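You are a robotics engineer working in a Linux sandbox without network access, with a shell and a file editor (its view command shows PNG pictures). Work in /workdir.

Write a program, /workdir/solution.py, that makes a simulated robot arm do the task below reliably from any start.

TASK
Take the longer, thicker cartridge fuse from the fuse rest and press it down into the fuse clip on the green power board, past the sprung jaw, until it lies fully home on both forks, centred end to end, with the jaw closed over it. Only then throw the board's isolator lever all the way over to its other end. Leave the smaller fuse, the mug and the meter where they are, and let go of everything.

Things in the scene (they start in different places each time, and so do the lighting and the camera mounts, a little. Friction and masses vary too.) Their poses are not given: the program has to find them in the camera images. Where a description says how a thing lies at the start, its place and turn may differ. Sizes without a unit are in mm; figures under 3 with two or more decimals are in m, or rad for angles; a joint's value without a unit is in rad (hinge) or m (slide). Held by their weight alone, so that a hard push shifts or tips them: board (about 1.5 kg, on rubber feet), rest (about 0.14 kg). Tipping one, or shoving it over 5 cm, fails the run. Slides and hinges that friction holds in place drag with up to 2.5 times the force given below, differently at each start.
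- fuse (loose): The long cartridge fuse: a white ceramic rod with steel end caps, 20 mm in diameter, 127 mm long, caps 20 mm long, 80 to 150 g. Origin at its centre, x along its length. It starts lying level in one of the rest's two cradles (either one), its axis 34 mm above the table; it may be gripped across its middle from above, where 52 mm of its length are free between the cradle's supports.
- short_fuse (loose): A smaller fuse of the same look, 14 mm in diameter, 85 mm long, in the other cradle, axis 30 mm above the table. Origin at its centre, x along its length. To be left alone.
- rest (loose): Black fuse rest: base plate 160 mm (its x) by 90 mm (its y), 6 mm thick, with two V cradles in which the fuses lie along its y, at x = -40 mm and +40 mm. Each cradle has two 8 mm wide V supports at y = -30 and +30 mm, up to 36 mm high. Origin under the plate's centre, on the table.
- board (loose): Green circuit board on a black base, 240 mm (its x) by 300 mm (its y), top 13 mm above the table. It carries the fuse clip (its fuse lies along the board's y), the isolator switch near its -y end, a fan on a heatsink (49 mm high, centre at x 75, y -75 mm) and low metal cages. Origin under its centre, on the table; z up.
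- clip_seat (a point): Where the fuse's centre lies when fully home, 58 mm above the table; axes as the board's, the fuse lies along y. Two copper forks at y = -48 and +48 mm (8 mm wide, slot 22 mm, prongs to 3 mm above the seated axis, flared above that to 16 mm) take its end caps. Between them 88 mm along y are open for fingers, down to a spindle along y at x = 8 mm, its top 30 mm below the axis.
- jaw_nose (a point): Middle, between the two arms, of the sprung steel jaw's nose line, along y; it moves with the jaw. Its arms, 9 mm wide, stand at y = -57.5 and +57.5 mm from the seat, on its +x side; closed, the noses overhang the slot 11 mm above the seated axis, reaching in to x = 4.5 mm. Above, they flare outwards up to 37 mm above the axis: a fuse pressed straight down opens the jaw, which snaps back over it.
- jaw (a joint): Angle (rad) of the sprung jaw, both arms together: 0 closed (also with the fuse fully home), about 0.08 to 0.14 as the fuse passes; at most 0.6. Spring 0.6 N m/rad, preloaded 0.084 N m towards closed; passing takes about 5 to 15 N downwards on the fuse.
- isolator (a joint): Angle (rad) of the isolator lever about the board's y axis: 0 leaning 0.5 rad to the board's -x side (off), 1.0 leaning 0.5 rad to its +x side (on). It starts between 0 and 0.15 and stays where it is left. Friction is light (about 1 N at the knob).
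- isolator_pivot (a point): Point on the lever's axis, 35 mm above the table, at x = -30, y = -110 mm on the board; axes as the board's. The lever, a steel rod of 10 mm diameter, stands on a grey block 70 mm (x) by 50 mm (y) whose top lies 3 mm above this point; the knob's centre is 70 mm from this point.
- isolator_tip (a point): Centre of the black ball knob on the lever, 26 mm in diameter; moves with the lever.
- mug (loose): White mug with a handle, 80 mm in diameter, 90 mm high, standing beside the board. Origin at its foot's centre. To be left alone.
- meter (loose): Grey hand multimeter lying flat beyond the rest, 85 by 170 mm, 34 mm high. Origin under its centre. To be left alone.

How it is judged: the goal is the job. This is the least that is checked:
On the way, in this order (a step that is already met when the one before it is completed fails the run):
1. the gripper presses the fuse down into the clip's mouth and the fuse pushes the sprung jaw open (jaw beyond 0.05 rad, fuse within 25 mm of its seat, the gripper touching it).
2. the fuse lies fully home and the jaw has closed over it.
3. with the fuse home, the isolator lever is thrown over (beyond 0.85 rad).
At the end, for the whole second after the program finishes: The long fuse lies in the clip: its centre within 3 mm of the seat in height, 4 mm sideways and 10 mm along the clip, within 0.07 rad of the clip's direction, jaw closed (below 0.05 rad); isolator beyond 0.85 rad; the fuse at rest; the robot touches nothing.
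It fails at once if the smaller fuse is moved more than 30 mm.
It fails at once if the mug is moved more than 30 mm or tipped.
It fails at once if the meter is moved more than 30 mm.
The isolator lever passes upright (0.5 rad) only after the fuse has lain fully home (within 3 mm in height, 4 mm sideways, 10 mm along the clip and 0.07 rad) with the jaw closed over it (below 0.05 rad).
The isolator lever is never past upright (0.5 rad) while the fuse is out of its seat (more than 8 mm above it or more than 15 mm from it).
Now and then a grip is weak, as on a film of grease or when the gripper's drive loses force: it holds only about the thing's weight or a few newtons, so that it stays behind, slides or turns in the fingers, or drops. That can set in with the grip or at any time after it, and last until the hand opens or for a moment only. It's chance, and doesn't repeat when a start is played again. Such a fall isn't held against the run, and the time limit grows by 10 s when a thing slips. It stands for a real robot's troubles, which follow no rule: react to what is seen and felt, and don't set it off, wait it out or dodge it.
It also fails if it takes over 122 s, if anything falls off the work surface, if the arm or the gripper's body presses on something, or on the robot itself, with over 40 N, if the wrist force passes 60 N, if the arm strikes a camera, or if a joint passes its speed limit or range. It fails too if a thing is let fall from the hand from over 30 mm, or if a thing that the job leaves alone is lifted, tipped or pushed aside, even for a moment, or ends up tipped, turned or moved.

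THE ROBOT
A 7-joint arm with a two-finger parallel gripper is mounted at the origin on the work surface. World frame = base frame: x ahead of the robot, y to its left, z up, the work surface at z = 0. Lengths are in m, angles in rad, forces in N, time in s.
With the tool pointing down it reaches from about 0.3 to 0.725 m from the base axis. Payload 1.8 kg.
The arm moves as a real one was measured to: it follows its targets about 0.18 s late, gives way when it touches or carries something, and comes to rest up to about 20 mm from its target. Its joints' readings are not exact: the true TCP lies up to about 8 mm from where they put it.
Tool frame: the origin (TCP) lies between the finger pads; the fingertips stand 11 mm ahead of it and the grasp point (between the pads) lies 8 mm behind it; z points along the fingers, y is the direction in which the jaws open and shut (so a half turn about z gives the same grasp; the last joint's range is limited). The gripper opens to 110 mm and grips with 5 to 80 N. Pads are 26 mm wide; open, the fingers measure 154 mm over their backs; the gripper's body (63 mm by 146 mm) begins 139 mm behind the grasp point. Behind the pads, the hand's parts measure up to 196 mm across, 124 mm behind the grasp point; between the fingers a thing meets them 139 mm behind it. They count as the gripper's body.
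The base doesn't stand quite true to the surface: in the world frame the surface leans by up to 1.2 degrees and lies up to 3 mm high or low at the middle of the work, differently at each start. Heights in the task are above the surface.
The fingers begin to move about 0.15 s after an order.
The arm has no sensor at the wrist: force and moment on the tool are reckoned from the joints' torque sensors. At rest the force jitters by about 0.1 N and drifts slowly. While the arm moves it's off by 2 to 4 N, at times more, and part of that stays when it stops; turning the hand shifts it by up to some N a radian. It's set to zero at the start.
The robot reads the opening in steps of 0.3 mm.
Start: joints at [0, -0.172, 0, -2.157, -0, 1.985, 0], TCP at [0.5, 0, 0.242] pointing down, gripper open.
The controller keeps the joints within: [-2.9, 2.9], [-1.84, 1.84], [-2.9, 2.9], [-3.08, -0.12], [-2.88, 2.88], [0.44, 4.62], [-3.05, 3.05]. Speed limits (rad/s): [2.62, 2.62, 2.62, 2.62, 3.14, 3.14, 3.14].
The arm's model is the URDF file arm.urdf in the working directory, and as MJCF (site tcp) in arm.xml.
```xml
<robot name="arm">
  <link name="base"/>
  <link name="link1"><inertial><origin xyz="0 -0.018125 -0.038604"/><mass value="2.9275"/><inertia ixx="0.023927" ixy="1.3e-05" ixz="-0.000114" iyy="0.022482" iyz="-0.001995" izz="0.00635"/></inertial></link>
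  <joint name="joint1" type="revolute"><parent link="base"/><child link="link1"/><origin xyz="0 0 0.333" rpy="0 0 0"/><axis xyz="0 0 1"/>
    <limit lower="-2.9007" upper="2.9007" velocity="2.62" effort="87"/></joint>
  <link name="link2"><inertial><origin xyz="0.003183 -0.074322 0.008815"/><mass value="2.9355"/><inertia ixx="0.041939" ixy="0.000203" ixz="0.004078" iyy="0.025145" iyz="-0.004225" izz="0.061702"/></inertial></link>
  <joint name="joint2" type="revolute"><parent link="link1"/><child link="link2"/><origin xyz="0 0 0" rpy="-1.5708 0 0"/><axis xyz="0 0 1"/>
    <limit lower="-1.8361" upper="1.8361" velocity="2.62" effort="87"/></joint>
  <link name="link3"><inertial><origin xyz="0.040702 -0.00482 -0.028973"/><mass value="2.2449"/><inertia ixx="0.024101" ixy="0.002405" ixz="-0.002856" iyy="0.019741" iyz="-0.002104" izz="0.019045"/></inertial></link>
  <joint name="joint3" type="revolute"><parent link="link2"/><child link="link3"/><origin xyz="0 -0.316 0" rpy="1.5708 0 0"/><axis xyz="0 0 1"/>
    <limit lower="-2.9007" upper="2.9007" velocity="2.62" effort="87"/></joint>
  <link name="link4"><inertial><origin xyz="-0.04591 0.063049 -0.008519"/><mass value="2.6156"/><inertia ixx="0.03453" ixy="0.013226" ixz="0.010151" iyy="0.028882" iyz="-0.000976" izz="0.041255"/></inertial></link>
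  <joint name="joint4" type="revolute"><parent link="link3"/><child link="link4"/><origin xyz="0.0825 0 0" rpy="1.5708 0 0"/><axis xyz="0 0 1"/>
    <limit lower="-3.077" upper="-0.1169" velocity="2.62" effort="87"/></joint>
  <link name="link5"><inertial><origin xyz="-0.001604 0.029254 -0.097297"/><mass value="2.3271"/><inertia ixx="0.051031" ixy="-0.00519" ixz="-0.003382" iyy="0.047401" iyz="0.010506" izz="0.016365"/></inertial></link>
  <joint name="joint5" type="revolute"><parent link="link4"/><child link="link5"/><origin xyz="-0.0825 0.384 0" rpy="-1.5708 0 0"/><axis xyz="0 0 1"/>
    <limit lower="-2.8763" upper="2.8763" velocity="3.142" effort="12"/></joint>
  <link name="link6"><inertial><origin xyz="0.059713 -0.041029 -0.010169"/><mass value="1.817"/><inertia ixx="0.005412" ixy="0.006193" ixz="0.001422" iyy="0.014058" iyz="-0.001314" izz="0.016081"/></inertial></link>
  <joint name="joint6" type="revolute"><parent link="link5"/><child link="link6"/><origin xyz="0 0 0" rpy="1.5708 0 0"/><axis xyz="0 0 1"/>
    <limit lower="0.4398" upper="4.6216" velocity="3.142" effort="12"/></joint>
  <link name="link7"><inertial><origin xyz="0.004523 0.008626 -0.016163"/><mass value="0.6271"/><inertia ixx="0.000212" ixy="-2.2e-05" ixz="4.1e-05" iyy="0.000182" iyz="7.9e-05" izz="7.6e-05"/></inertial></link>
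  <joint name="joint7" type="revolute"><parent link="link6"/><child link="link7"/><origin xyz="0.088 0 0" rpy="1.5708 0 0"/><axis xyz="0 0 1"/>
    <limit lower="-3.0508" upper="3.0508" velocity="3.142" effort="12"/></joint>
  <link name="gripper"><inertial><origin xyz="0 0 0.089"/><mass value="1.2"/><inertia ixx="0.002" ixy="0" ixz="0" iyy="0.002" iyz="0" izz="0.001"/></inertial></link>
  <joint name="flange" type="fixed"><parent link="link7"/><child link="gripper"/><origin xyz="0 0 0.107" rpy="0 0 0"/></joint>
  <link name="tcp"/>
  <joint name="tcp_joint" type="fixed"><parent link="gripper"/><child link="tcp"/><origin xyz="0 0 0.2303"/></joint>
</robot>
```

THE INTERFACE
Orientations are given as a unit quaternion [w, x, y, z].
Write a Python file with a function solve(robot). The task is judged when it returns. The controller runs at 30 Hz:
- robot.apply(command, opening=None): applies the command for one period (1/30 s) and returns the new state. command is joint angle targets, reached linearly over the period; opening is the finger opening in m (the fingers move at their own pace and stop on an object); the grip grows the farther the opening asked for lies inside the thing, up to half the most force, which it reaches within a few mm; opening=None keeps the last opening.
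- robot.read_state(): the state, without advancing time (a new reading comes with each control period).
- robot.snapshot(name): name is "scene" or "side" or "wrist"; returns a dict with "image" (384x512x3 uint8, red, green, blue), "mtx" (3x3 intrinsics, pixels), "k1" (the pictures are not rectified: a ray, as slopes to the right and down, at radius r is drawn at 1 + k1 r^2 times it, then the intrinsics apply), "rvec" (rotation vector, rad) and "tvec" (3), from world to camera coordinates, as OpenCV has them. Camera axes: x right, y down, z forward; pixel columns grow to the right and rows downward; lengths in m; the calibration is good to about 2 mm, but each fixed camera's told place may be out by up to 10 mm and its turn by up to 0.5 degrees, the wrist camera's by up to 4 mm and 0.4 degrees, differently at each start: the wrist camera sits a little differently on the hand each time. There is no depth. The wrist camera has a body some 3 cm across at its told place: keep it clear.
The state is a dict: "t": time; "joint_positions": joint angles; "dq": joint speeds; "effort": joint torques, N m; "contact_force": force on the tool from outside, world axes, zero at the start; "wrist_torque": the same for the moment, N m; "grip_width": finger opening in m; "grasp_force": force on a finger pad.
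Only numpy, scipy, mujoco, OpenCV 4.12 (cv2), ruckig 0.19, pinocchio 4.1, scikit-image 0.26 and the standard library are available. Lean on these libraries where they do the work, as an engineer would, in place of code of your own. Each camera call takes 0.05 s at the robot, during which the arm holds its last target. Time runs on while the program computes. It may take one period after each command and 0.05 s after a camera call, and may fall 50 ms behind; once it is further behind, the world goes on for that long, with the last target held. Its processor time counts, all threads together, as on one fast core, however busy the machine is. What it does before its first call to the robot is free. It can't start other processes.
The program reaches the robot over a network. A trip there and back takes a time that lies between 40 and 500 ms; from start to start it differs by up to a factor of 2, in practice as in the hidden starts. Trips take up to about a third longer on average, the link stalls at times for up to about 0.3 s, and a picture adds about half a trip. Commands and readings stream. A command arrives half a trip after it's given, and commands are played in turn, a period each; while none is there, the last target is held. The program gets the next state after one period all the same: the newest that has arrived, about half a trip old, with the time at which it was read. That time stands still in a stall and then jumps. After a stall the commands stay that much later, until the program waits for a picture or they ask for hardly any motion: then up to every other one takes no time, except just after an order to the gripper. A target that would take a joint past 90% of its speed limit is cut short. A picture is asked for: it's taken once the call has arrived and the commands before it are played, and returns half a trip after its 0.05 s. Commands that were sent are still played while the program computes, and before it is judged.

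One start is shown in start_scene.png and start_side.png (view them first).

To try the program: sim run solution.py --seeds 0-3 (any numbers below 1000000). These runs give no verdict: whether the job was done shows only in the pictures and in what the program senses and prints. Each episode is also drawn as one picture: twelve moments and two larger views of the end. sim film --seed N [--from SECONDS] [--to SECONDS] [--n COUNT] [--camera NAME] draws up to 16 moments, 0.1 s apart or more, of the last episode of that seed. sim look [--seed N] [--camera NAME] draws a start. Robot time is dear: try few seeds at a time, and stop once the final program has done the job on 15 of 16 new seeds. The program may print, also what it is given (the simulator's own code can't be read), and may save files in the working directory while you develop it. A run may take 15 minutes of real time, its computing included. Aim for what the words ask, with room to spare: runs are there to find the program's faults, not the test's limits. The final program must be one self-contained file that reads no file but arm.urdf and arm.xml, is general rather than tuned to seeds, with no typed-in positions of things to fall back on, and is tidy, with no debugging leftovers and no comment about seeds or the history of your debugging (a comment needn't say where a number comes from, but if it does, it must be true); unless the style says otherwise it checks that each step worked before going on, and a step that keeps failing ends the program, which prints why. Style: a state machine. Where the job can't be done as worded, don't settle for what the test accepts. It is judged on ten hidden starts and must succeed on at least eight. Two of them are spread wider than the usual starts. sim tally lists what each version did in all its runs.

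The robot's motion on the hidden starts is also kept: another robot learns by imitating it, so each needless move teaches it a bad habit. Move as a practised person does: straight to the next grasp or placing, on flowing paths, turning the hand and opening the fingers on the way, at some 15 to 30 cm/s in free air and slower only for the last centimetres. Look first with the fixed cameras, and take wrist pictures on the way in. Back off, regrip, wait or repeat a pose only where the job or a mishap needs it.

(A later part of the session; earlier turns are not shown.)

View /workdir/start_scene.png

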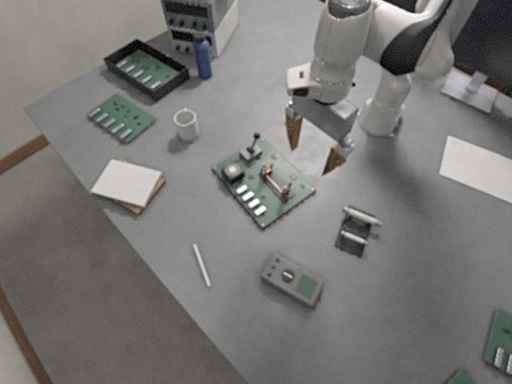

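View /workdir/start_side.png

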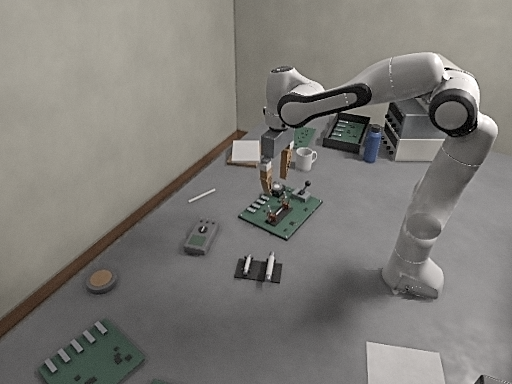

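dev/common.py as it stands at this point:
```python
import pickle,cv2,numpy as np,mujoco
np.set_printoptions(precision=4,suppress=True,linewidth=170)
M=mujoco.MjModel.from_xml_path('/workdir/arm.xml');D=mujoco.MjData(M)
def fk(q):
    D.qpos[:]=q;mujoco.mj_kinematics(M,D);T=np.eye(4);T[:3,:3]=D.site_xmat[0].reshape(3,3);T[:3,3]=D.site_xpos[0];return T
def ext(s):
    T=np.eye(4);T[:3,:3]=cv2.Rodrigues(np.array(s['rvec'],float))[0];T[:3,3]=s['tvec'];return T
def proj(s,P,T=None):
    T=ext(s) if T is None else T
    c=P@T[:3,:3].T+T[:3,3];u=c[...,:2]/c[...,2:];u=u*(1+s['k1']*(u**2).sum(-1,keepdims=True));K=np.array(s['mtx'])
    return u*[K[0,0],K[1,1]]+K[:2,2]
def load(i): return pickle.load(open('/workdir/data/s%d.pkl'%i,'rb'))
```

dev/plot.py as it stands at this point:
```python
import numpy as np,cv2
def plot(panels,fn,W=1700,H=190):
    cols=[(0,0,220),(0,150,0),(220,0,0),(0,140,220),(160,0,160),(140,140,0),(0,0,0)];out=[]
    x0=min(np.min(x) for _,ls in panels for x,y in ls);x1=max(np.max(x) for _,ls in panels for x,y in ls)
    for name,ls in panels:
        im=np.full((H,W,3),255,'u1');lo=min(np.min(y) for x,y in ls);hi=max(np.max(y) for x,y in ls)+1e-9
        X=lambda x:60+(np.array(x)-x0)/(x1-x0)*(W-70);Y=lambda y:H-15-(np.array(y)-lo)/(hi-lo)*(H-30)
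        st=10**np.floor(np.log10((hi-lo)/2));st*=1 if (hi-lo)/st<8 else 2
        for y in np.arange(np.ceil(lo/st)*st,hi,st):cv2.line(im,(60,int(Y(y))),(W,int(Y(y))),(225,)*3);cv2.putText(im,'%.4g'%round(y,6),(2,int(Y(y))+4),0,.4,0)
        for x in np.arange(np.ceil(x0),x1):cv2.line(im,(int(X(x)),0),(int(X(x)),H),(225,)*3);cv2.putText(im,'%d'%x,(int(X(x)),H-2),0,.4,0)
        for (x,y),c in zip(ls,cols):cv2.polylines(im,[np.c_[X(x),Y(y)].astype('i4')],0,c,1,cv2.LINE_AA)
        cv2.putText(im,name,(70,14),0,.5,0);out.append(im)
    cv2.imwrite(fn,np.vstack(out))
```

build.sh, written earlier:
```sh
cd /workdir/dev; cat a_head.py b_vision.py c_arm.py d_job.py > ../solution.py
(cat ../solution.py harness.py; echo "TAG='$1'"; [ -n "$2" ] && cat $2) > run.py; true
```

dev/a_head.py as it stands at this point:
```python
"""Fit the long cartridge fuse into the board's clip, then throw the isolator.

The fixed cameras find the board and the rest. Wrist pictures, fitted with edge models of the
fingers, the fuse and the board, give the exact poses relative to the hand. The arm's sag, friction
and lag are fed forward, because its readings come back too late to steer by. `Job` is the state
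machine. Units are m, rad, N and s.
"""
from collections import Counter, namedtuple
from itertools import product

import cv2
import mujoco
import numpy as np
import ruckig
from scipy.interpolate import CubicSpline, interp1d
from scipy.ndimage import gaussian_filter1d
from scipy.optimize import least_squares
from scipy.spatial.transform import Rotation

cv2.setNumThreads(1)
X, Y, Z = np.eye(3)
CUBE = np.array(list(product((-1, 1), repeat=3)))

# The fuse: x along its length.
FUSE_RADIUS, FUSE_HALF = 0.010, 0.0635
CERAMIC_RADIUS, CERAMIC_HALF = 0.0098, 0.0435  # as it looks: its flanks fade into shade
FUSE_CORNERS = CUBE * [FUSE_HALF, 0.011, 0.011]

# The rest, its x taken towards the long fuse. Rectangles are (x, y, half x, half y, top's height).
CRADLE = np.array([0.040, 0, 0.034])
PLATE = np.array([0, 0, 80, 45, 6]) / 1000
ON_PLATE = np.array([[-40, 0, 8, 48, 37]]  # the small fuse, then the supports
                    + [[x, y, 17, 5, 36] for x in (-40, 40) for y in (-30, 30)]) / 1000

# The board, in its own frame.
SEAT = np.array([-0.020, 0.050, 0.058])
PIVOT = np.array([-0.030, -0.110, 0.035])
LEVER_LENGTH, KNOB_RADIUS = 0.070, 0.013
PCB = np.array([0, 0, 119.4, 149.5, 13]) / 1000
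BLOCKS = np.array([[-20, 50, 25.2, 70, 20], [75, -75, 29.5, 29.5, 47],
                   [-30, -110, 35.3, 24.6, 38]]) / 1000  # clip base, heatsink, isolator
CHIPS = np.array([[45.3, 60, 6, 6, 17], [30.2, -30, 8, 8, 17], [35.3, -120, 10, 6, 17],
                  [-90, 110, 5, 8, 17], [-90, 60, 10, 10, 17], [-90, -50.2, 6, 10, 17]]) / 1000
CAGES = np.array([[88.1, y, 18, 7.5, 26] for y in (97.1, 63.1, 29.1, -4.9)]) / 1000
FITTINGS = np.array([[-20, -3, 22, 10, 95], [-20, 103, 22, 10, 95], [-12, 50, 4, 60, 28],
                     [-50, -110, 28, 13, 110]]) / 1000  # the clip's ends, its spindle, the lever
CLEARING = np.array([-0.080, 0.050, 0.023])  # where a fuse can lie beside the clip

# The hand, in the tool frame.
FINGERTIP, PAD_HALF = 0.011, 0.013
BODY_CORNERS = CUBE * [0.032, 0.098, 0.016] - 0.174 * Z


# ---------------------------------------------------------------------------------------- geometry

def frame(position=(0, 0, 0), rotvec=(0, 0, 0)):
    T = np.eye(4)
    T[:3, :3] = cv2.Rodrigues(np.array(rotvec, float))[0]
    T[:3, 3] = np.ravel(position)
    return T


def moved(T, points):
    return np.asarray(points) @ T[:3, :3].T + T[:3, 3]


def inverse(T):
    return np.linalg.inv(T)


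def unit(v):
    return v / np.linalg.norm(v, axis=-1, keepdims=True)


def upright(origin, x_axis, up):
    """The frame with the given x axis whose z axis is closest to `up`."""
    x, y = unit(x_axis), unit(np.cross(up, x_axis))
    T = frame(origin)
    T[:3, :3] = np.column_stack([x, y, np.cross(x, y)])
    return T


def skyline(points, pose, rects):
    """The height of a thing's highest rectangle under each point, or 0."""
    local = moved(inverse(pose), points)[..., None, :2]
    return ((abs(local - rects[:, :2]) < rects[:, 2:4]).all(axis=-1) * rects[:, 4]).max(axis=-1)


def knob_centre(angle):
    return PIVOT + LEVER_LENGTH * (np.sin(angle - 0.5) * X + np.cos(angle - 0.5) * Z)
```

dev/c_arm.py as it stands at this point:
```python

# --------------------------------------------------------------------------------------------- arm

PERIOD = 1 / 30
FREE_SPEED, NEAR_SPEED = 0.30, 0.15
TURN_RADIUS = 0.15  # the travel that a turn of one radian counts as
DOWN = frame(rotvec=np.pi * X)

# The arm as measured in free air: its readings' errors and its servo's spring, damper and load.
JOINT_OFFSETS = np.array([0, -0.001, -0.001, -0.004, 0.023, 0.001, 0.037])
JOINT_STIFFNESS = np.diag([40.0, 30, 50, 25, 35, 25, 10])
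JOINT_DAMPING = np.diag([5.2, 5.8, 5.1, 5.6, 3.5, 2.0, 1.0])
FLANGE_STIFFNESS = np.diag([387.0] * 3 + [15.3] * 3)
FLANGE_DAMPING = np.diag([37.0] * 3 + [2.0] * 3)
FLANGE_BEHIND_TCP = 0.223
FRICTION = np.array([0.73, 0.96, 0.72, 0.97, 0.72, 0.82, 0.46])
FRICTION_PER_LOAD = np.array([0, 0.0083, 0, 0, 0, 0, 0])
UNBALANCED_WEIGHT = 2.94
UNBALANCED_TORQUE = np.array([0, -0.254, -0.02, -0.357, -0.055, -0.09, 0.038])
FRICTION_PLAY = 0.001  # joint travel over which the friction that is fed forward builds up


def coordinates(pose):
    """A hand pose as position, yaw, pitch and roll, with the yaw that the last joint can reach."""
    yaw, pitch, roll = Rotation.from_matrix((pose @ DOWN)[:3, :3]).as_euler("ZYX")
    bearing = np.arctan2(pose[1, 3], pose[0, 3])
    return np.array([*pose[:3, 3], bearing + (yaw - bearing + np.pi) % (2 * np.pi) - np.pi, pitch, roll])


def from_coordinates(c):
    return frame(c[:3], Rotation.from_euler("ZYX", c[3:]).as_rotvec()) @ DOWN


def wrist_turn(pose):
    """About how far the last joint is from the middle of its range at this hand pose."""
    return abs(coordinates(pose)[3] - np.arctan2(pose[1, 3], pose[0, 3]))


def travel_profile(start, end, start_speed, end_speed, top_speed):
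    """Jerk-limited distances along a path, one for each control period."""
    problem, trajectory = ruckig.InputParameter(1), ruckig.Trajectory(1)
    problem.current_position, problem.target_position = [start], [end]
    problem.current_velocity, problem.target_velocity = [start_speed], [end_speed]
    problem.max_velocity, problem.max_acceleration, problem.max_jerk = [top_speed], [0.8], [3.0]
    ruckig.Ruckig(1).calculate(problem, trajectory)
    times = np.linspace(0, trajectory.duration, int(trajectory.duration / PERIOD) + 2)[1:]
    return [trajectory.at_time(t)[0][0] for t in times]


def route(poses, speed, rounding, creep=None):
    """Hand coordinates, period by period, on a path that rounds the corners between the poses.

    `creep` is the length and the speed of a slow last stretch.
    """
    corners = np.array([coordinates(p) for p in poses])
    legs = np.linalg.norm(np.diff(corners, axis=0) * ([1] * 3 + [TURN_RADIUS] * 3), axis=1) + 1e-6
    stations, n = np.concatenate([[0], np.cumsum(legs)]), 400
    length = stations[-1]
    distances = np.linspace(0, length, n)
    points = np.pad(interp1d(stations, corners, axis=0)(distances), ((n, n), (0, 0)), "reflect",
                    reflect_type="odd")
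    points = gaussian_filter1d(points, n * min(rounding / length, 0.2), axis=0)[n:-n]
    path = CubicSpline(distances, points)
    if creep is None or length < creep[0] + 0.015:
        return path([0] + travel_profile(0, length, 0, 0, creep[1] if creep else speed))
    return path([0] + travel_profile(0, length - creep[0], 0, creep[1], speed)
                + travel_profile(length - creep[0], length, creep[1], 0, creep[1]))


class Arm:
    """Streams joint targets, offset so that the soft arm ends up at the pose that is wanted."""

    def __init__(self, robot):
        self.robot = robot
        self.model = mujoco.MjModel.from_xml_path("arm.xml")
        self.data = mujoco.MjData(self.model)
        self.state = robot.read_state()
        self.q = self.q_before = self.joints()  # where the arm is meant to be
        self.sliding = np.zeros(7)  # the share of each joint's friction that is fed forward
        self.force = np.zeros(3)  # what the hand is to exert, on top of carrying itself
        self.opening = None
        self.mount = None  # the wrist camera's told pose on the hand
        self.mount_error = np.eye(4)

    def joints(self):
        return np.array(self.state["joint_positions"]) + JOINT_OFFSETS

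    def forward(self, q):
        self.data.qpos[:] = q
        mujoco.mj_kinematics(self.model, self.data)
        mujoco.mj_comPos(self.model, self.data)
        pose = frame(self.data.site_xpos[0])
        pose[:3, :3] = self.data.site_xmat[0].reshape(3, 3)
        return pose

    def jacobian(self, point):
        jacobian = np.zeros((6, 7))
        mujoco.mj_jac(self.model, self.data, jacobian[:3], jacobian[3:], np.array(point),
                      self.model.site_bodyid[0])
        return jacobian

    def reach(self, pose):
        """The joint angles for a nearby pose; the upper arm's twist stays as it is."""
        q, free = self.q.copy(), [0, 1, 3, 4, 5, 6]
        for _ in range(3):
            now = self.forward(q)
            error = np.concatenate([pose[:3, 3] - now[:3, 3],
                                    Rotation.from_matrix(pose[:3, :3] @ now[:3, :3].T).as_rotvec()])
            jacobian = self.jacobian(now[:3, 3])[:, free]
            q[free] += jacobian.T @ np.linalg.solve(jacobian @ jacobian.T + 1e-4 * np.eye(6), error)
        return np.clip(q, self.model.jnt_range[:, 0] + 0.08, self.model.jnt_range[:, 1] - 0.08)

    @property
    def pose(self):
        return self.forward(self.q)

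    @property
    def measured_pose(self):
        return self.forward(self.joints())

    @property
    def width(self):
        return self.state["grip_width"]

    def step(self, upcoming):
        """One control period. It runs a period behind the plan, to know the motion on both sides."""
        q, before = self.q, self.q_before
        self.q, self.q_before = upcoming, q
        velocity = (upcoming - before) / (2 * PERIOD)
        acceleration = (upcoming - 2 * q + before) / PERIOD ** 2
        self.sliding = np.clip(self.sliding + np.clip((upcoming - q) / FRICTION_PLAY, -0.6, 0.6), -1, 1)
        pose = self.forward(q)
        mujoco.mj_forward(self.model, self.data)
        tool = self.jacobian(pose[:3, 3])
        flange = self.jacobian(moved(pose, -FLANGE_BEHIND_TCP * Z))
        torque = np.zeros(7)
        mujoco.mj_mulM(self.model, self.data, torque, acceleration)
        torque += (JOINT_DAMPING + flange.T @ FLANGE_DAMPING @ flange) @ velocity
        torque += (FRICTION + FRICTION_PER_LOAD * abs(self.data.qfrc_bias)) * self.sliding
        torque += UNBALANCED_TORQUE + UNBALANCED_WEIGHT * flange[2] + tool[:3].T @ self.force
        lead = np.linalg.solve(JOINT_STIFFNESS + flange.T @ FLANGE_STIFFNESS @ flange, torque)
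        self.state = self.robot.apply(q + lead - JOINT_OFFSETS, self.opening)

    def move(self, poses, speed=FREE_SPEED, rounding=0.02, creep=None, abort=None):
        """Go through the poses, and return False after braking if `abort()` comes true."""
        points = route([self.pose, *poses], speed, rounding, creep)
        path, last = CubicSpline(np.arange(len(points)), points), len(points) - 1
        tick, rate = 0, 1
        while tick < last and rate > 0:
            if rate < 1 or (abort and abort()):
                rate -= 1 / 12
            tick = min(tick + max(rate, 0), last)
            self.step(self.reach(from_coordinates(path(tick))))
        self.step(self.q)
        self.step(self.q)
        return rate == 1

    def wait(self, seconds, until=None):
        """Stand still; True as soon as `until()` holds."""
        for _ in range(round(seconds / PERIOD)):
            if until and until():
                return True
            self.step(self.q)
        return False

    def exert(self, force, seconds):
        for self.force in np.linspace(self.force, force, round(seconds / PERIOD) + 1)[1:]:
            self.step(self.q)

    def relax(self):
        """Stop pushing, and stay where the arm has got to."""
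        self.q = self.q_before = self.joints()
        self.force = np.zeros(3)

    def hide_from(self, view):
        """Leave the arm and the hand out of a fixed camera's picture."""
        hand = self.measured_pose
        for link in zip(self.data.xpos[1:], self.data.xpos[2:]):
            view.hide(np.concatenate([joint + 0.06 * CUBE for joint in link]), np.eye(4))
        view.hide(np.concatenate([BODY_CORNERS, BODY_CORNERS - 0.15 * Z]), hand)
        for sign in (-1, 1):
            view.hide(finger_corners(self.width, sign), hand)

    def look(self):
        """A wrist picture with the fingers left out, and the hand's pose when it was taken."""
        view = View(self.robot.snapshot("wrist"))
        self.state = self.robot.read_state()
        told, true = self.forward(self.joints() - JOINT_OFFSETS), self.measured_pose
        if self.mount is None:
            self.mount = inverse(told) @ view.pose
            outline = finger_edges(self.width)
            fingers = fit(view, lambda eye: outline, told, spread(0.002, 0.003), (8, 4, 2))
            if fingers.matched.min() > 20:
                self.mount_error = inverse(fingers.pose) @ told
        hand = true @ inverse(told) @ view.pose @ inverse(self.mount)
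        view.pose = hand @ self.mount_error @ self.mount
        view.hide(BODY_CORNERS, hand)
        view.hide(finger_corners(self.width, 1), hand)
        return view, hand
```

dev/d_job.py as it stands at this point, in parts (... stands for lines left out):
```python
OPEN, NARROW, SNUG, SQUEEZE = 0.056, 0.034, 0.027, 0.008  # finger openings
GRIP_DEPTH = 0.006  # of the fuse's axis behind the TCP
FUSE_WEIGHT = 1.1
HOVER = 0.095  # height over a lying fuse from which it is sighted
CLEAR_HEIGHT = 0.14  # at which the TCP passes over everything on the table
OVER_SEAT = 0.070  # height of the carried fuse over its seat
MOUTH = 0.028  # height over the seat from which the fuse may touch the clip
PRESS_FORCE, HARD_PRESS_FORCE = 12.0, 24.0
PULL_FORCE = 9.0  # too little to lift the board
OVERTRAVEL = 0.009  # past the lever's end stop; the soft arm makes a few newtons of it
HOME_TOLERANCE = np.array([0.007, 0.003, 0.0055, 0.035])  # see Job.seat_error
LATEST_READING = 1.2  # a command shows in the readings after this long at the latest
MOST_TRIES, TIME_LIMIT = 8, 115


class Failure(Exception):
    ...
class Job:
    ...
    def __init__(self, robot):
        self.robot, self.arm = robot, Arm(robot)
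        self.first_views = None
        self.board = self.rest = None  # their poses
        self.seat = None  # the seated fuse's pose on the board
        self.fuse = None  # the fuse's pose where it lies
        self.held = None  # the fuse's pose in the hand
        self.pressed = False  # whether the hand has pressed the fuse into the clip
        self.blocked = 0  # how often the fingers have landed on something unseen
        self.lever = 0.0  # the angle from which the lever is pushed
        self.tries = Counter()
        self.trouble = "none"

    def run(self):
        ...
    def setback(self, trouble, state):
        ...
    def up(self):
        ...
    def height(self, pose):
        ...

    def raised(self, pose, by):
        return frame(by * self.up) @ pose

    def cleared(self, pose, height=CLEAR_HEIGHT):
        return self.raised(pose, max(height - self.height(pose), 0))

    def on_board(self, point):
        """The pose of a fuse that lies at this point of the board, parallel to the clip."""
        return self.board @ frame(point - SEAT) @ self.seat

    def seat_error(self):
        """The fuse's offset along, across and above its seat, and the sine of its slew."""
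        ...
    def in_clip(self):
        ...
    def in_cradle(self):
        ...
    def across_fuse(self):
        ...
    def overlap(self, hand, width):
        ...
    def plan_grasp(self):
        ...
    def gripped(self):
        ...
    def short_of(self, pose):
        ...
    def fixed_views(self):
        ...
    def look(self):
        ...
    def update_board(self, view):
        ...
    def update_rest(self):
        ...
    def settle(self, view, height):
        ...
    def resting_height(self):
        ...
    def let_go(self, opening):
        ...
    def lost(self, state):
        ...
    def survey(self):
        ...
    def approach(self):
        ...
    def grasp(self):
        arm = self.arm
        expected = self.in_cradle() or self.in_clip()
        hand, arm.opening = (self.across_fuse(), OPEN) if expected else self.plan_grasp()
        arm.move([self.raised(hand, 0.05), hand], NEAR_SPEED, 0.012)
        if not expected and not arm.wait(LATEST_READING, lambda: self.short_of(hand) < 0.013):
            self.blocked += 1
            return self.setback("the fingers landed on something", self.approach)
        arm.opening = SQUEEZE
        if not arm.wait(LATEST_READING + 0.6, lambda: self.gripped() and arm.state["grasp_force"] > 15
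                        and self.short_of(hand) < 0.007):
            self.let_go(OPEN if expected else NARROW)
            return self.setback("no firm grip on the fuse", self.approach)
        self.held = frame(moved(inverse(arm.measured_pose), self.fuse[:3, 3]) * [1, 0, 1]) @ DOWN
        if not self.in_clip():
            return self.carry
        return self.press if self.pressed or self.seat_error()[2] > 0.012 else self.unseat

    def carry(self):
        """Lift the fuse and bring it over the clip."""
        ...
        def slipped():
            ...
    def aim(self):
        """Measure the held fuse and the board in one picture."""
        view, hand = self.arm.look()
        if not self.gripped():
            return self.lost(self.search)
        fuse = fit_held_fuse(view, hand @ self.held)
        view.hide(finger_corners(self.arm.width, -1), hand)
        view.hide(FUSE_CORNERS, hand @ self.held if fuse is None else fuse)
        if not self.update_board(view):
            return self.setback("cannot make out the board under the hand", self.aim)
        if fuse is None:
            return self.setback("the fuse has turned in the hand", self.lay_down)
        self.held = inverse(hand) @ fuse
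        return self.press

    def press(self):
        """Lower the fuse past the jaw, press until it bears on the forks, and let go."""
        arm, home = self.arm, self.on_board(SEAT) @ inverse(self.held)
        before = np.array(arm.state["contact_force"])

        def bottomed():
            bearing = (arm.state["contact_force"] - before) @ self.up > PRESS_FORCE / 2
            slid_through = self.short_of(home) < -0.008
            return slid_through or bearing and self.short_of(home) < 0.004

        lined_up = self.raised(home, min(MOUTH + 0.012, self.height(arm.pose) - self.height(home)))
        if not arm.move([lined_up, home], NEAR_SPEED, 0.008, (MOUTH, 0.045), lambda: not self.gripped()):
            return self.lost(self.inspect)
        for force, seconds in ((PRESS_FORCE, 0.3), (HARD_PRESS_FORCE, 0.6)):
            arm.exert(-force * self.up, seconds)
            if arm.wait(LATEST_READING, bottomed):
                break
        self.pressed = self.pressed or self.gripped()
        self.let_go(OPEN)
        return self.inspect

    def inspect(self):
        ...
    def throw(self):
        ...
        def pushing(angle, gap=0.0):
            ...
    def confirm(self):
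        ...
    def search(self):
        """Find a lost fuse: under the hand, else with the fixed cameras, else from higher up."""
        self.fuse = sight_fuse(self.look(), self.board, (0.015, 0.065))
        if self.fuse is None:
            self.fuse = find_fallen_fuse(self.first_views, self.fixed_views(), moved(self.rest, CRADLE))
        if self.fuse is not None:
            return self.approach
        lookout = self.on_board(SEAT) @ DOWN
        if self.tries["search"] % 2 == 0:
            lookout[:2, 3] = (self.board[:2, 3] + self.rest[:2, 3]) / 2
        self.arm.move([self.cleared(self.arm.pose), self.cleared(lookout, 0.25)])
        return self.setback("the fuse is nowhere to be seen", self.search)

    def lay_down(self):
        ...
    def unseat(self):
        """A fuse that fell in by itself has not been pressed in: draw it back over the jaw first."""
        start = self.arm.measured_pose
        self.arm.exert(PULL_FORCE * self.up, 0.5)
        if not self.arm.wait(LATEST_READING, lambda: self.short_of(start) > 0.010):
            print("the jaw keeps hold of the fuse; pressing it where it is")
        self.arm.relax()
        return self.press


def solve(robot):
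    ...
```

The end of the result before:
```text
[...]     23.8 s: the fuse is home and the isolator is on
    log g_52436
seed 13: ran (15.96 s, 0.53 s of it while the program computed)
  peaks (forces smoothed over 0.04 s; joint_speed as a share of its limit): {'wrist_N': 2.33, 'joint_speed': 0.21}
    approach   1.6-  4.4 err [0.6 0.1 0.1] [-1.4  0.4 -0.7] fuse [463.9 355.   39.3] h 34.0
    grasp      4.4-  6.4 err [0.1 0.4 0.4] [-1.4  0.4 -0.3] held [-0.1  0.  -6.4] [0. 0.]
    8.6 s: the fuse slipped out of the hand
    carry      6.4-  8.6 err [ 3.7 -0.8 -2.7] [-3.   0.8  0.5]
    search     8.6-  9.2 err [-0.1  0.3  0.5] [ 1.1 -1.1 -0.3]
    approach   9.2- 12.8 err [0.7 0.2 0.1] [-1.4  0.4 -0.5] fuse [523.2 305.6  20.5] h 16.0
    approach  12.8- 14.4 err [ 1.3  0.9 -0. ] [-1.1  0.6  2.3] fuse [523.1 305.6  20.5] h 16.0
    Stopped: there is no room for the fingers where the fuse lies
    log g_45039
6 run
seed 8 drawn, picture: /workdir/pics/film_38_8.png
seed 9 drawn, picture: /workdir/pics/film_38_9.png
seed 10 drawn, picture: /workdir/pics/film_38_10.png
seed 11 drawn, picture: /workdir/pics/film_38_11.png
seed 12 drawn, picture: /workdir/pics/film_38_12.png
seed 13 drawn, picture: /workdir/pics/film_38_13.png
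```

```bash
cd /workdir/dev; python - <<'E'
from common import *
from plot import plot
def ld(f):return pickle.load(open('../data/%s.pkl'%f,'rb'))
def W(f):return [s[2]['image'][...,::-1] for s in ld(f)['shots']]
a=W('g_48370');b=W('g_45039');z=lambda im,y,x:cv2.resize(im[y:y+192,x:x+256],None,fx=2,fy=2,interpolation=2)
cv2.imwrite('/tmp/b.png',np.vstack([np.hstack([a[5],z(a[6],80,130),z(a[7],120,150),a[8]]),np.hstack([z(a[8],90,130),a[11],z(b[-1],100,130),z(W('g_50576')[5],20,120)])]))
P=[]
for f,k0,k1 in (('g_50576',7,9),('g_48056',8,8),('g_52436',5,5)):
    d=ld(f);print([e[0] for e in d['ev']]);L=d['log'][d['ev'][k0][1]:d['ev'][k1][2]];n=np.arange(len(L))/30;OFF=np.array([0,-.001,-.001,-.004,.023,.001,.037])
    P+=[(f+' z',[(n,[min(fk(l[3])[2,3]*1e3,80) for l in L]),(n,[min(fk(l[2]['joint_positions']+OFF)[2,3]*1e3,80) for l in L])]),('Fz cmd, meas',[(n,[-l[4][2] for l in L]),(n,[l[2]['contact_force'][2] for l in L])])]
plot(P,'/tmp/a.png')
E
```

View /tmp/b.png

View /tmp/a.png

```text
['survey', 'approach', 'grasp', 'carry', 'aim', 'press', 'inspect', 'grasp', 'unseat', 'press', 'inspect', 'throw', 'confirm']
['survey', 'approach', 'grasp', 'carry', 'approach', 'grasp', 'carry', 'aim', 'press', 'inspect', 'throw', 'confirm']
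['survey', 'approach', 'grasp', 'carry', 'aim', 'press', 'inspect', 'throw', 'confirm']
```

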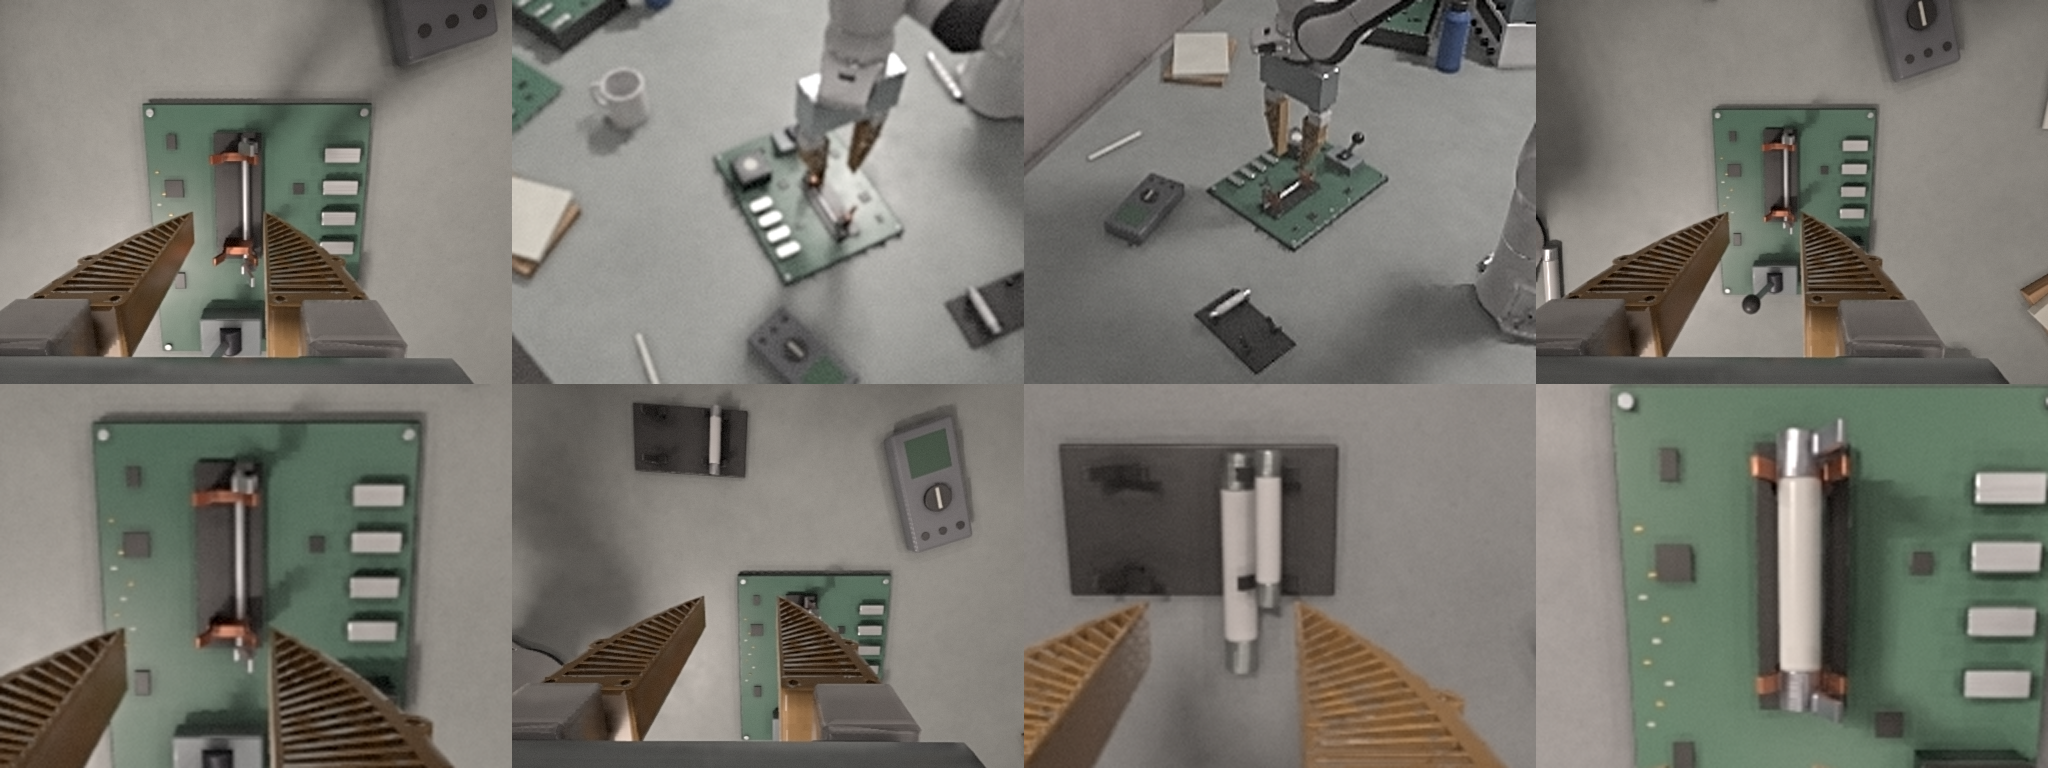

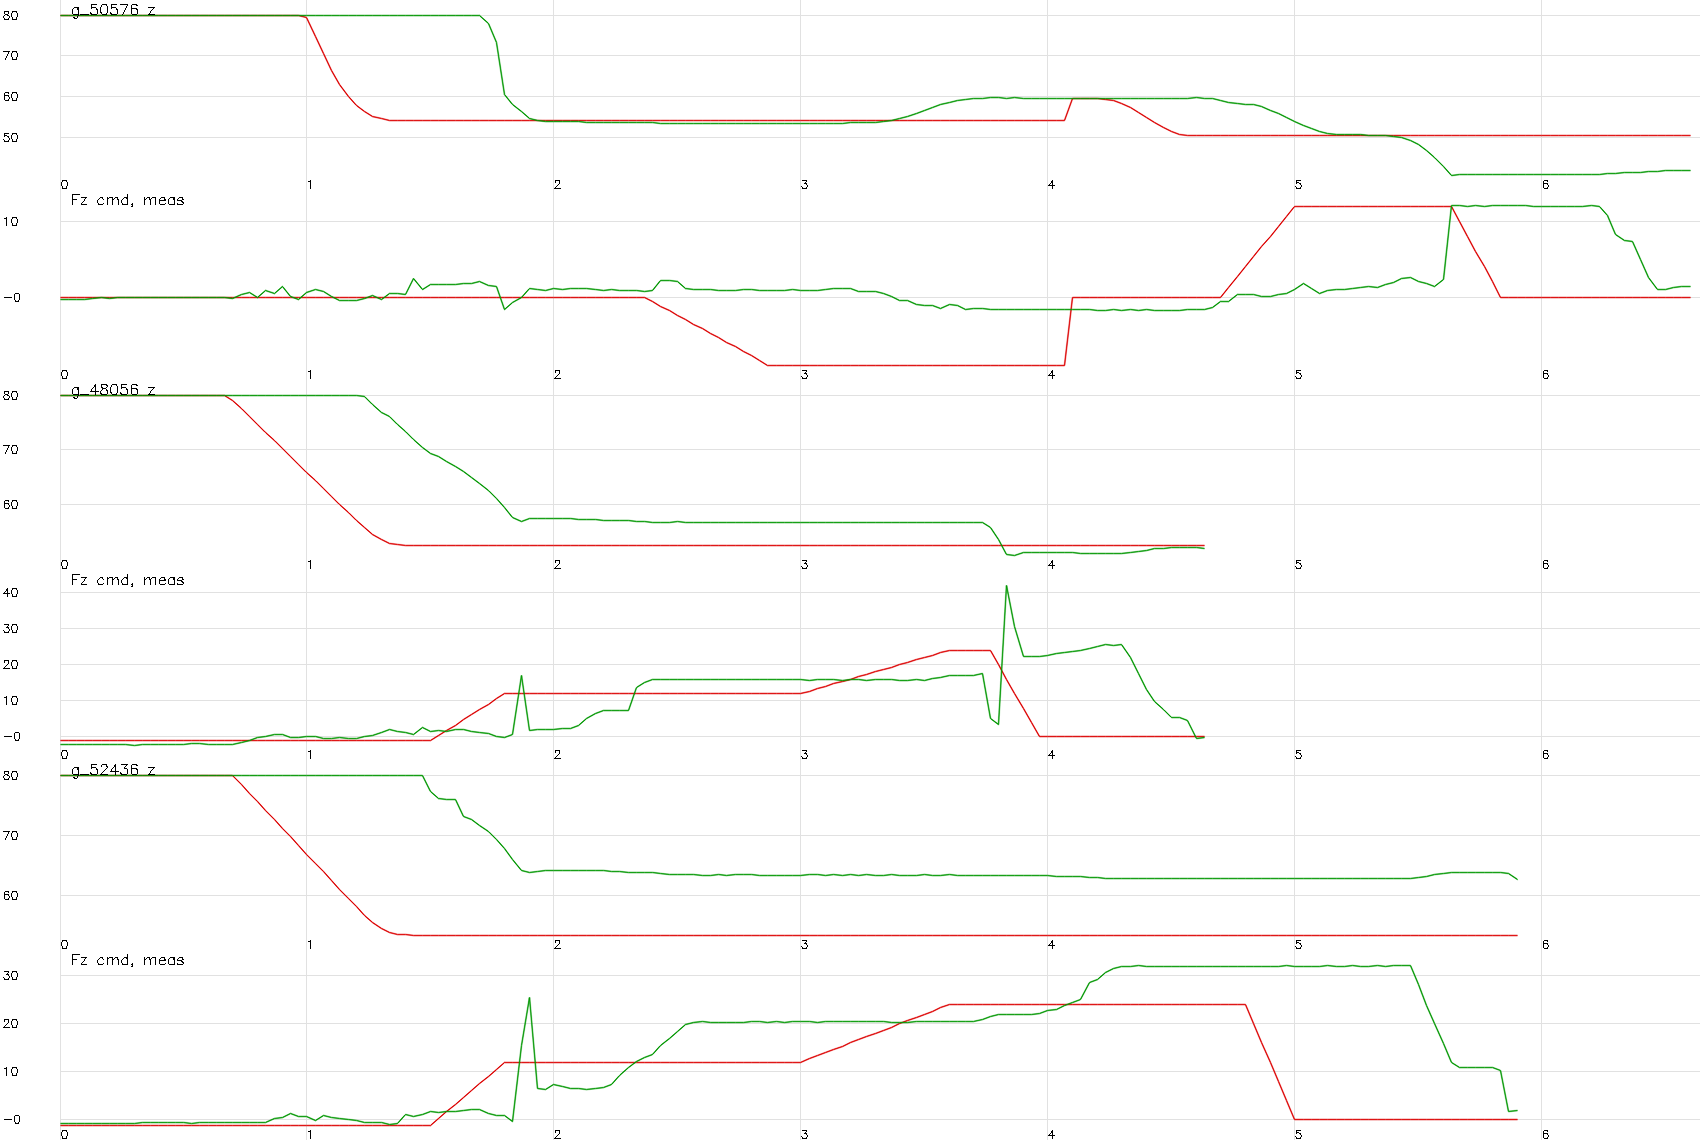

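```bash
cd /workdir/dev; python - <<'E'
s=open('a_head.py').read().replace("[-0.080, 0.050, 0.023]","[-0.069, 0.050, 0.023]");open('a_head.py','w').write(s)
s=open('c_arm.py').read()
a=s.index("    def relax(");b=s.index("    def hide_from(")
s=s[:a]+'''    def trimmed(self, pose):
        """A nearby pose, offset sideways by as much as the resting arm now misses its mark."""
        miss = (self.pose - self.measured_pose)[:3, 3] * [1, 1, 0]
        return frame(miss.clip(-0.002, 0.002)) @ pose

'''+s[b:]
open('c_arm.py','w').write(s)
s=open('d_job.py').read()
s=s.replace("PULL_FORCE = 9.0  # too little to lift the board\n","DRAW_BACK = 0.016  # the soft arm pulls too little over this height to lift the board\n").replace("12.0, 24.0","12.0, 22.0")
a=s.index("        start = self.arm.measured_pose\n        self.arm.exert(PULL");b=s.index("        return self.press\n\n\ndef solve")
s=s[:a]+'''        start = self.arm.pose
        self.arm.force = FUSE_WEIGHT * Z
        self.arm.move([self.raised(start, DRAW_BACK)], 0.04)
        if not self.arm.wait(LATEST_READING, lambda: self.short_of(start) > DRAW_BACK / 2):
            return self.setback("the jaw keeps hold of the fuse; pressing it where it is", self.press)
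'''+s[b:]
s=s.replace("        arm.move([self.raised(hand, 0.05), hand], NEAR_SPEED, 0.012)\n","        arm.move(self.descent(hand, 0.05), NEAR_SPEED, 0.012)\n")
s=s.replace('''        lined_up = self.raised(home, min(MOUTH + 0.012, self.height(arm.pose) - self.height(home)))
        if not arm.move([lined_up, home], NEAR_SPEED, 0.008, (MOUTH, 0.045), lambda: not self.gripped()):''','''        if not arm.move(self.descent(home, MOUTH + 0.012), NEAR_SPEED, 0.008, creep=(MOUTH, 0.045),
                        abort=lambda: not self.gripped()):''')
s=s.replace('''    def on_board(''','''    def descent(self, pose, drop):
        """Waypoints that line the hand up over a pose and then come straight down onto it."""
        pose = self.arm.trimmed(pose)
        return [self.raised(pose, min(drop, self.height(self.arm.pose) - self.height(pose))), pose]

    def on_board(''')
s=s.replace('''            self.let_go(OPEN if expected else NARROW)
            return self.setback("no firm grip on the fuse", self.approach)''','''            in_place = expected and self.gripped() and self.short_of(hand) < 0.007
            self.let_go(OPEN if expected else NARROW)
            return self.setback("no firm grip on the fuse", self.grasp if in_place else self.approach)''')
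s=s.replace('''        lookout = self.on_board(SEAT) @ DOWN
        if self.tries["search"] % 2 == 0:
            lookout[:2, 3] = (self.board[:2, 3] + self.rest[:2, 3]) / 2
''','''        self.misses += 1
        if self.misses > 2:
            raise Failure("the fuse is lost from sight")
        lookout = self.on_board(SEAT) @ DOWN
        if self.misses == 2:
            lookout[:2, 3] = (self.board[:2, 3] + self.rest[:2, 3]) / 2
''').replace('''        if self.fuse is not None:
            return self.approach
        self.misses''','''        if self.fuse is not None:
            self.misses = 0
            return self.approach
        self.misses''').replace("        self.lever = 0.0 ","        self.misses = 0  # searches in a row that found nothing\n        self.lever = 0.0 ")
open('d_job.py','w').write(s)
E
python - <<'E'
s=open('/workdir/dev/faults.py').read()
s=s[:s.index("PLAN =")]+'''PLAN = {48056: ('press', 20, 200, .027), 50576: ('press', 0, 8, .0225), 52436: ('carry', 25, 12, .01995), 49520: ('none', 0, 0, 0), 48370: ('grasp', 0, 54, .0198), 45039: ('carry', 48, 6, .0225)}
key = lambda: int(round(SHOTS[0][2]['tvec'][0]*1e5))
_fh, _af = fit_held_fuse, Job.across_fuse
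def fit_held_fuse(v, g): return None if key() == 49520 and JOB[0].tries['aim'] == 1 else _fh(v, g)
Job.across_fuse = lambda s: _af(s) @ frame((.010 if key() == 52436 and s.tries['grasp'] <= 1 and not s.tries['carry'] else 0, 0, 0))
'''
open('/workdir/dev/faults.py','w').write(s)
E
sh build.sh h faults.py; cd ..; sim run dev/run.py --seeds 8-13 > /tmp/out; grep -vE "^    (survey|throw|confirm)|drawn|printed" /tmp/out | cut -c1-120; grep drawn /tmp/out
```

```text
seed 8: ran (28.24 s, 0.35 s of it while the program computed)
  peaks (forces smoothed over 0.04 s; joint_speed as a share of its limit): {'wrist_N': 13.3, 'joint_speed': 0.3}
    approach   2.2-  5.0 err [0.3 0.  0.3] [-0.2 -0.2 -0.6] fuse [578.5 239.8  38.6] h 34.0
    grasp      5.0-  7.0 err [-0.  -0.   0.5] [-0.4 -0.4 -0.3] held [ 0.3  0.  -6.5] [0. 0.]
    carry      7.0-  9.4 err [47.2 32.  -2.7] [ 3.   1.1 79.1]
    aim        9.4- 10.0 err [ 0.3 -1.8 -0.2] [ 3.9  0.3 -0.5] held [-0.1  0.4 -6.2] [-1.2 -1.9] board [ 472.4 -143.6   
    12.1 s: the fuse slipped out of the hand
    press     10.0- 12.1 err [ 0.1 -1.4 -6.9] [ 3.  -0.7 -0.8]
       seat error [ 0.   4.1 10.9  2.2]
       seat error [ 0.   4.1 10.9  2.2]
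    14.2 s: the fuse is not home
    inspect   12.1- 14.2 err [ 0.1 -1.1  0.9] [ 4.4  1.4 -0.3] board [ 472.3 -143.5    0.6] [  0.    3.4 201.1]
    grasp     14.2- 16.6 err [ 0.2 -1.1  0.8] [ 3.4 -0.  -0.8] held [-0.1  0.  -6.8] [0. 0.]
    unseat    16.6- 17.6 err [ 0.3 -1.4  6.4] [ 4.  -0.4 -0.5]
    press     17.6- 20.1 err [-0.1 -1.8  0.5] [ 3.6 -1.4 -1.2]
       seat error [0.4 0.3 1.6 4. ]
    inspect   20.1- 22.4 err [-0.3 -1.5  0.9] [ 5.6 -0.2 -1. ] board [ 472.3 -143.5    0.7] [ -1.9   5.6 200.9]
       lever 0.9999999999999994
    26.6 s: the fuse is home and the isolator is on
    log h_48056
seed 9: ran (33.58 s, 0.42 s of it while the program computed)
  peaks (forces smoothed over 0.04 s; joint_speed as a share of its limit): {'wrist_N': 13.35, 'joint_speed': 0.34}
    approach   2.6-  5.7 err [ 0.2 -0.7  0.5] [ 2.8 -0.5 -0.8] fuse [476.3 269.1  31. ] h 34.0
    grasp      5.7-  7.9 err [ 0.2 -1.   0.7] [ 2.6 -0.8 -1.4] held [-0.   0.  -6.7] [0. 0.]
    carry      7.9- 10.1 err [89.6 -5.  -4.5] [  3.3  -0.  -69.9]
    11.0 s: the fuse has turned in the hand
    aim       10.1- 11.0 err [-0.3 -1.   0.9] [ 3.6 -0.3 -0.3] held [-0.   0.  -6.7] [0. 0.] board [ 588.2 -103.1   -0.3
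    lay_down  11.0- 14.9 err [-0.1 -1.   1.1] [ 2.8 -0.1 -2.5]
    approach  14.9- 17.1 err [-0.1 -0.6 -0.5] [ 2.3 -0.1 -0.8] fuse [510.9 -66.3  24. ] h 23.0
       plan [ 0. -0.  4.] 0.034
    grasp     17.1- 19.6 err [ 0.5 -1.3  1.1] [ 4.   0.9 -0.6] held [-0.6  0.   2.9] [0. 0.]
    carry     19.6- 20.9 err [ -0.8 -49.   34.8] [ 2.1 -0.7  7.1]
    aim       20.9- 21.9 err [-0.5  0.6  0.4] [ 3.8  0.3 -0.4] held [-0.8 -0.1  3.1] [-2.2  1.1] board [ 589.1 -103.    
    press     21.9- 25.2 err [ 0.3 -0.5 -0.2] [ 1.2 -0.4  0.4]
       seat error [0.9 1.  0.1 1.2]
    inspect   25.2- 27.5 err [-0.2 -1.1  0.7] [ 3.7  0.6 -0.1] board [ 589.2 -102.8    0.3] [ -6.8  14.5 192.6]
       lever 1.0199999999999994
    31.9 s: the fuse is home and the isolator is on
    log h_49520
seed 10: ran (27.27 s, 0.31 s of it while the program computed)
  peaks (forces smoothed over 0.04 s; joint_speed as a share of its limit): {'wrist_N': 13.77, 'joint_speed': 0.41}
    approach   2.0-  4.6 err [ 0.  -0.3  0.4] [ 1.2 -0.7 -0.8] fuse [525.8 129.   37.1] h 34.0
    grasp      4.6-  6.8 err [-0.9 -0.3  0.5] [ 0.8 -0.9  0.1] held [ 0.9  0.  -6.5] [0. 0.]
    carry      6.8-  8.9 err [ 44.3 -46.6  -5.3] [ -1.3   0.1 -36.7]
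    aim        8.9-  9.7 err [-0.7 -0.1  0.4] [ 1.1 -0.7  0.2] held [ 1.1 -0.2 -6.9] [-0.5 -2.3] board [ 686.5 -157.7   
    11.1 s: the fuse slipped out of the hand
    press      9.7- 11.1 err [-0.2  0.7 -8.5] [-1.3  0.   0.2]
       seat error [1.1 0.5 2.2 1.6]
    13.5 s: the fuse fell into the clip
    inspect   11.1- 13.5 err [-0.8 -0.6 -0. ] [ 2.4 -1.1 -0. ] board [ 686.1 -157.7   -1.3] [   1.4    5.4 -244.6]
    grasp     13.5- 15.9 err [-0.3 -0.4  0.6] [ 2.1 -0.6 -0.1] held [-0.5  0.  -6.6] [0. 0.]
    unseat    15.9- 17.0 err [-0.4 -1.6  7.7] [ 6.5 -1.1  0.2]
    press     17.0- 19.2 err [-0.2 -0.3 -1.8] [ 0.3  0.4 -0.2]
       seat error [0.1 0.9 2.7 1.8]
    inspect   19.2- 21.3 err [-0.1 -0.6 -0. ] [2.4 1.5 0.6] board [ 686.1 -157.7   -1.1] [   1.4    7.8 -244.8]
       lever 1.0099999999999993
    25.6 s: the fuse is home and the isolator is on
    log h_50576
seed 11: ran (20.06 s, 0.23 s of it while the program computed)
  peaks (forces smoothed over 0.04 s; joint_speed as a share of its limit): {'wrist_N': 14.8, 'joint_speed': 0.26}
    approach   1.6-  4.5 err [ 0.6  0.4 -0.3] [-2.   1.1 -2.2] fuse [365.9 290.7  28.5] h 34.0
    grasp      4.5-  6.5 err [ 0.5  0.1 -0.1] [-2.4  1.3 -0.9] held [ 0.   0.  -5.9] [0. 0.]
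    carry      6.5-  8.8 err [ 50.8 -33.9  -3.9] [-1.  -0.1 11.5]
    aim        8.8-  9.6 err [-0.4 -0.3  0.1] [ 1.6 -0.8  0. ] held [-0.   0.2 -5.7] [-1.5 -2.2] board [ 463.3 -110.3   
    press      9.6- 12.3 err [ 0.2 -0.2 -2.2] [-2.1 -0.5 -0.3]
       seat error [0.6 0.2 0.4 2.8]
    inspect   12.3- 14.3 err [-0.3 -0.7 -0.7] [-0.3 -0.4  0. ] board [ 463.2 -110.2   -4.8] [  -7.9   -3.2 -331.1]
       lever 0.9999999999999994
    18.5 s: the fuse is home and the isolator is on
    log h_48370
seed 12: ran (33.6 s, 0.71 s of it while the program computed)
  peaks (forces smoothed over 0.04 s; joint_speed as a share of its limit): {'wrist_N': 14.17, 'joint_speed': 0.23}
    approach   2.3-  5.5 err [ 0.3 -0.   0.2] [-0.2 -0.4 -0.6] fuse [403.  288.5  31.6] h 34.0
    grasp      5.5-  7.7 err [ 0.5 -0.5  0.5] [-1.6 -0.4 -1.1] held [-10.2   0.   -6.5] [0. 0.]
    10.6 s: the fuse slipped out of the hand
    carry      7.7- 10.6 err [ 15.1 -11.   -4.2] [-4.  -0.2 -9.7]
    search    10.6- 11.5 err [-0.5 -0.3  0.7] [ 2.5 -0.3  0.3]
    approach  11.5- 16.2 err [0.3 0.  0.3] [0.3 0.5 0.1] fuse [570.5 152.7  10.5] h 10.0
       plan [0. 0. 4.] 0.056
    grasp     16.2- 19.0 err [ 0.2 -1.   1. ] [ 0.6 -1.2 -0.8] held [0.1 0.  3. ] [0. 0.]
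    carry     19.0- 21.1 err [ 84.7 -32.9  -3. ] [ -0.4  -0.2 -44. ]
    aim       21.1- 22.1 err [-0.5 -0.3  0.7] [ 1.6 -0.3  0.3] held [0.4 0.3 3.4] [-0.5 -0.1] board [ 621.9 -179.2    1.
    press     22.1- 25.3 err [-0.4 -0.  -1.9] [-0.9 -0.7 -0.9]
       seat error [0.2 0.2 1.2 1.4]
    inspect   25.3- 27.5 err [-1.1 -0.8  0. ] [ 2.  -0.2  0.6] board [ 622.  -179.1    1.6] [  -4.5  -15.1 -224.4]
       lever 1.0199999999999994
    32.0 s: the fuse is home and the isolator is on
    log h_52436
seed 13: ran (29.16 s, 0.68 s of it while the program computed)
  peaks (forces smoothed over 0.04 s; joint_speed as a share of its limit): {'wrist_N': 13.65, 'joint_speed': 0.21}
    approach   1.6-  4.4 err [0.6 0.1 0. ] [-1.4  0.5 -0.7] fuse [463.9 355.   39.3] h 34.0
    grasp      4.4-  6.4 err [-0.   0.4  0.5] [-1.4  0.3 -0.3] held [ 0.6  0.  -6.5] [0. 0.]
    9.5 s: the fuse slipped out of the hand
    carry      6.4-  9.5 err [ 3.6 -1.1 -2.7] [-2.1 -0.8  0.6]
    search     9.5- 10.1 err [-0.5 -0.7  0.9] [ 3.6 -0.3 -0.1]
    approach  10.1- 13.9 err [0.1 0.1 0.5] [ 0.7 -0.4 -0.1] fuse [615.1  -4.6  11.5] h 10.0
       plan [-0.  0.  4.] 0.056
    grasp     13.9- 16.2 err [-0.5 -0.6  0.6] [ 1.8 -0.9 -0.1] held [0.6 0.  3.4] [0. 0.]
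    carry     16.2- 17.9 err [51.9 -1.6 -3.2] [ 1.4 -0.1  9.7]
    aim       17.9- 18.6 err [-1.  -0.4  0.1] [ 1.5 -0.8  0.1] held [0.4 0.2 3.8] [-1.6 -1.1] board [ 603.6 -224.6   -1.
    press     18.6- 21.5 err [-1.7 -0.6 -1. ] [ 0.4 -0.6  0.7]
       seat error [0.6 0.8 0.6 3.3]
    inspect   21.5- 23.5 err [-0.5 -0.7 -0. ] [ 2.  -0.2  0.1] board [ 603.7 -224.5   -0.8] [   2.8   16.6 -168.5]
       lever 1.0099999999999993
    27.5 s: the fuse is home and the isolator is on
    log h_45039
6 run
seed 8 drawn, picture: /workdir/pics/film_44_8.png
seed 9 drawn, picture: /workdir/pics/film_44_9.png
seed 10 drawn, picture: /workdir/pics/film_44_10.png
seed 11 drawn, picture: /workdir/pics/film_44_11.png
seed 12 drawn, picture: /workdir/pics/film_44_12.png
seed 13 drawn, picture: /workdir/pics/film_44_13.png
```

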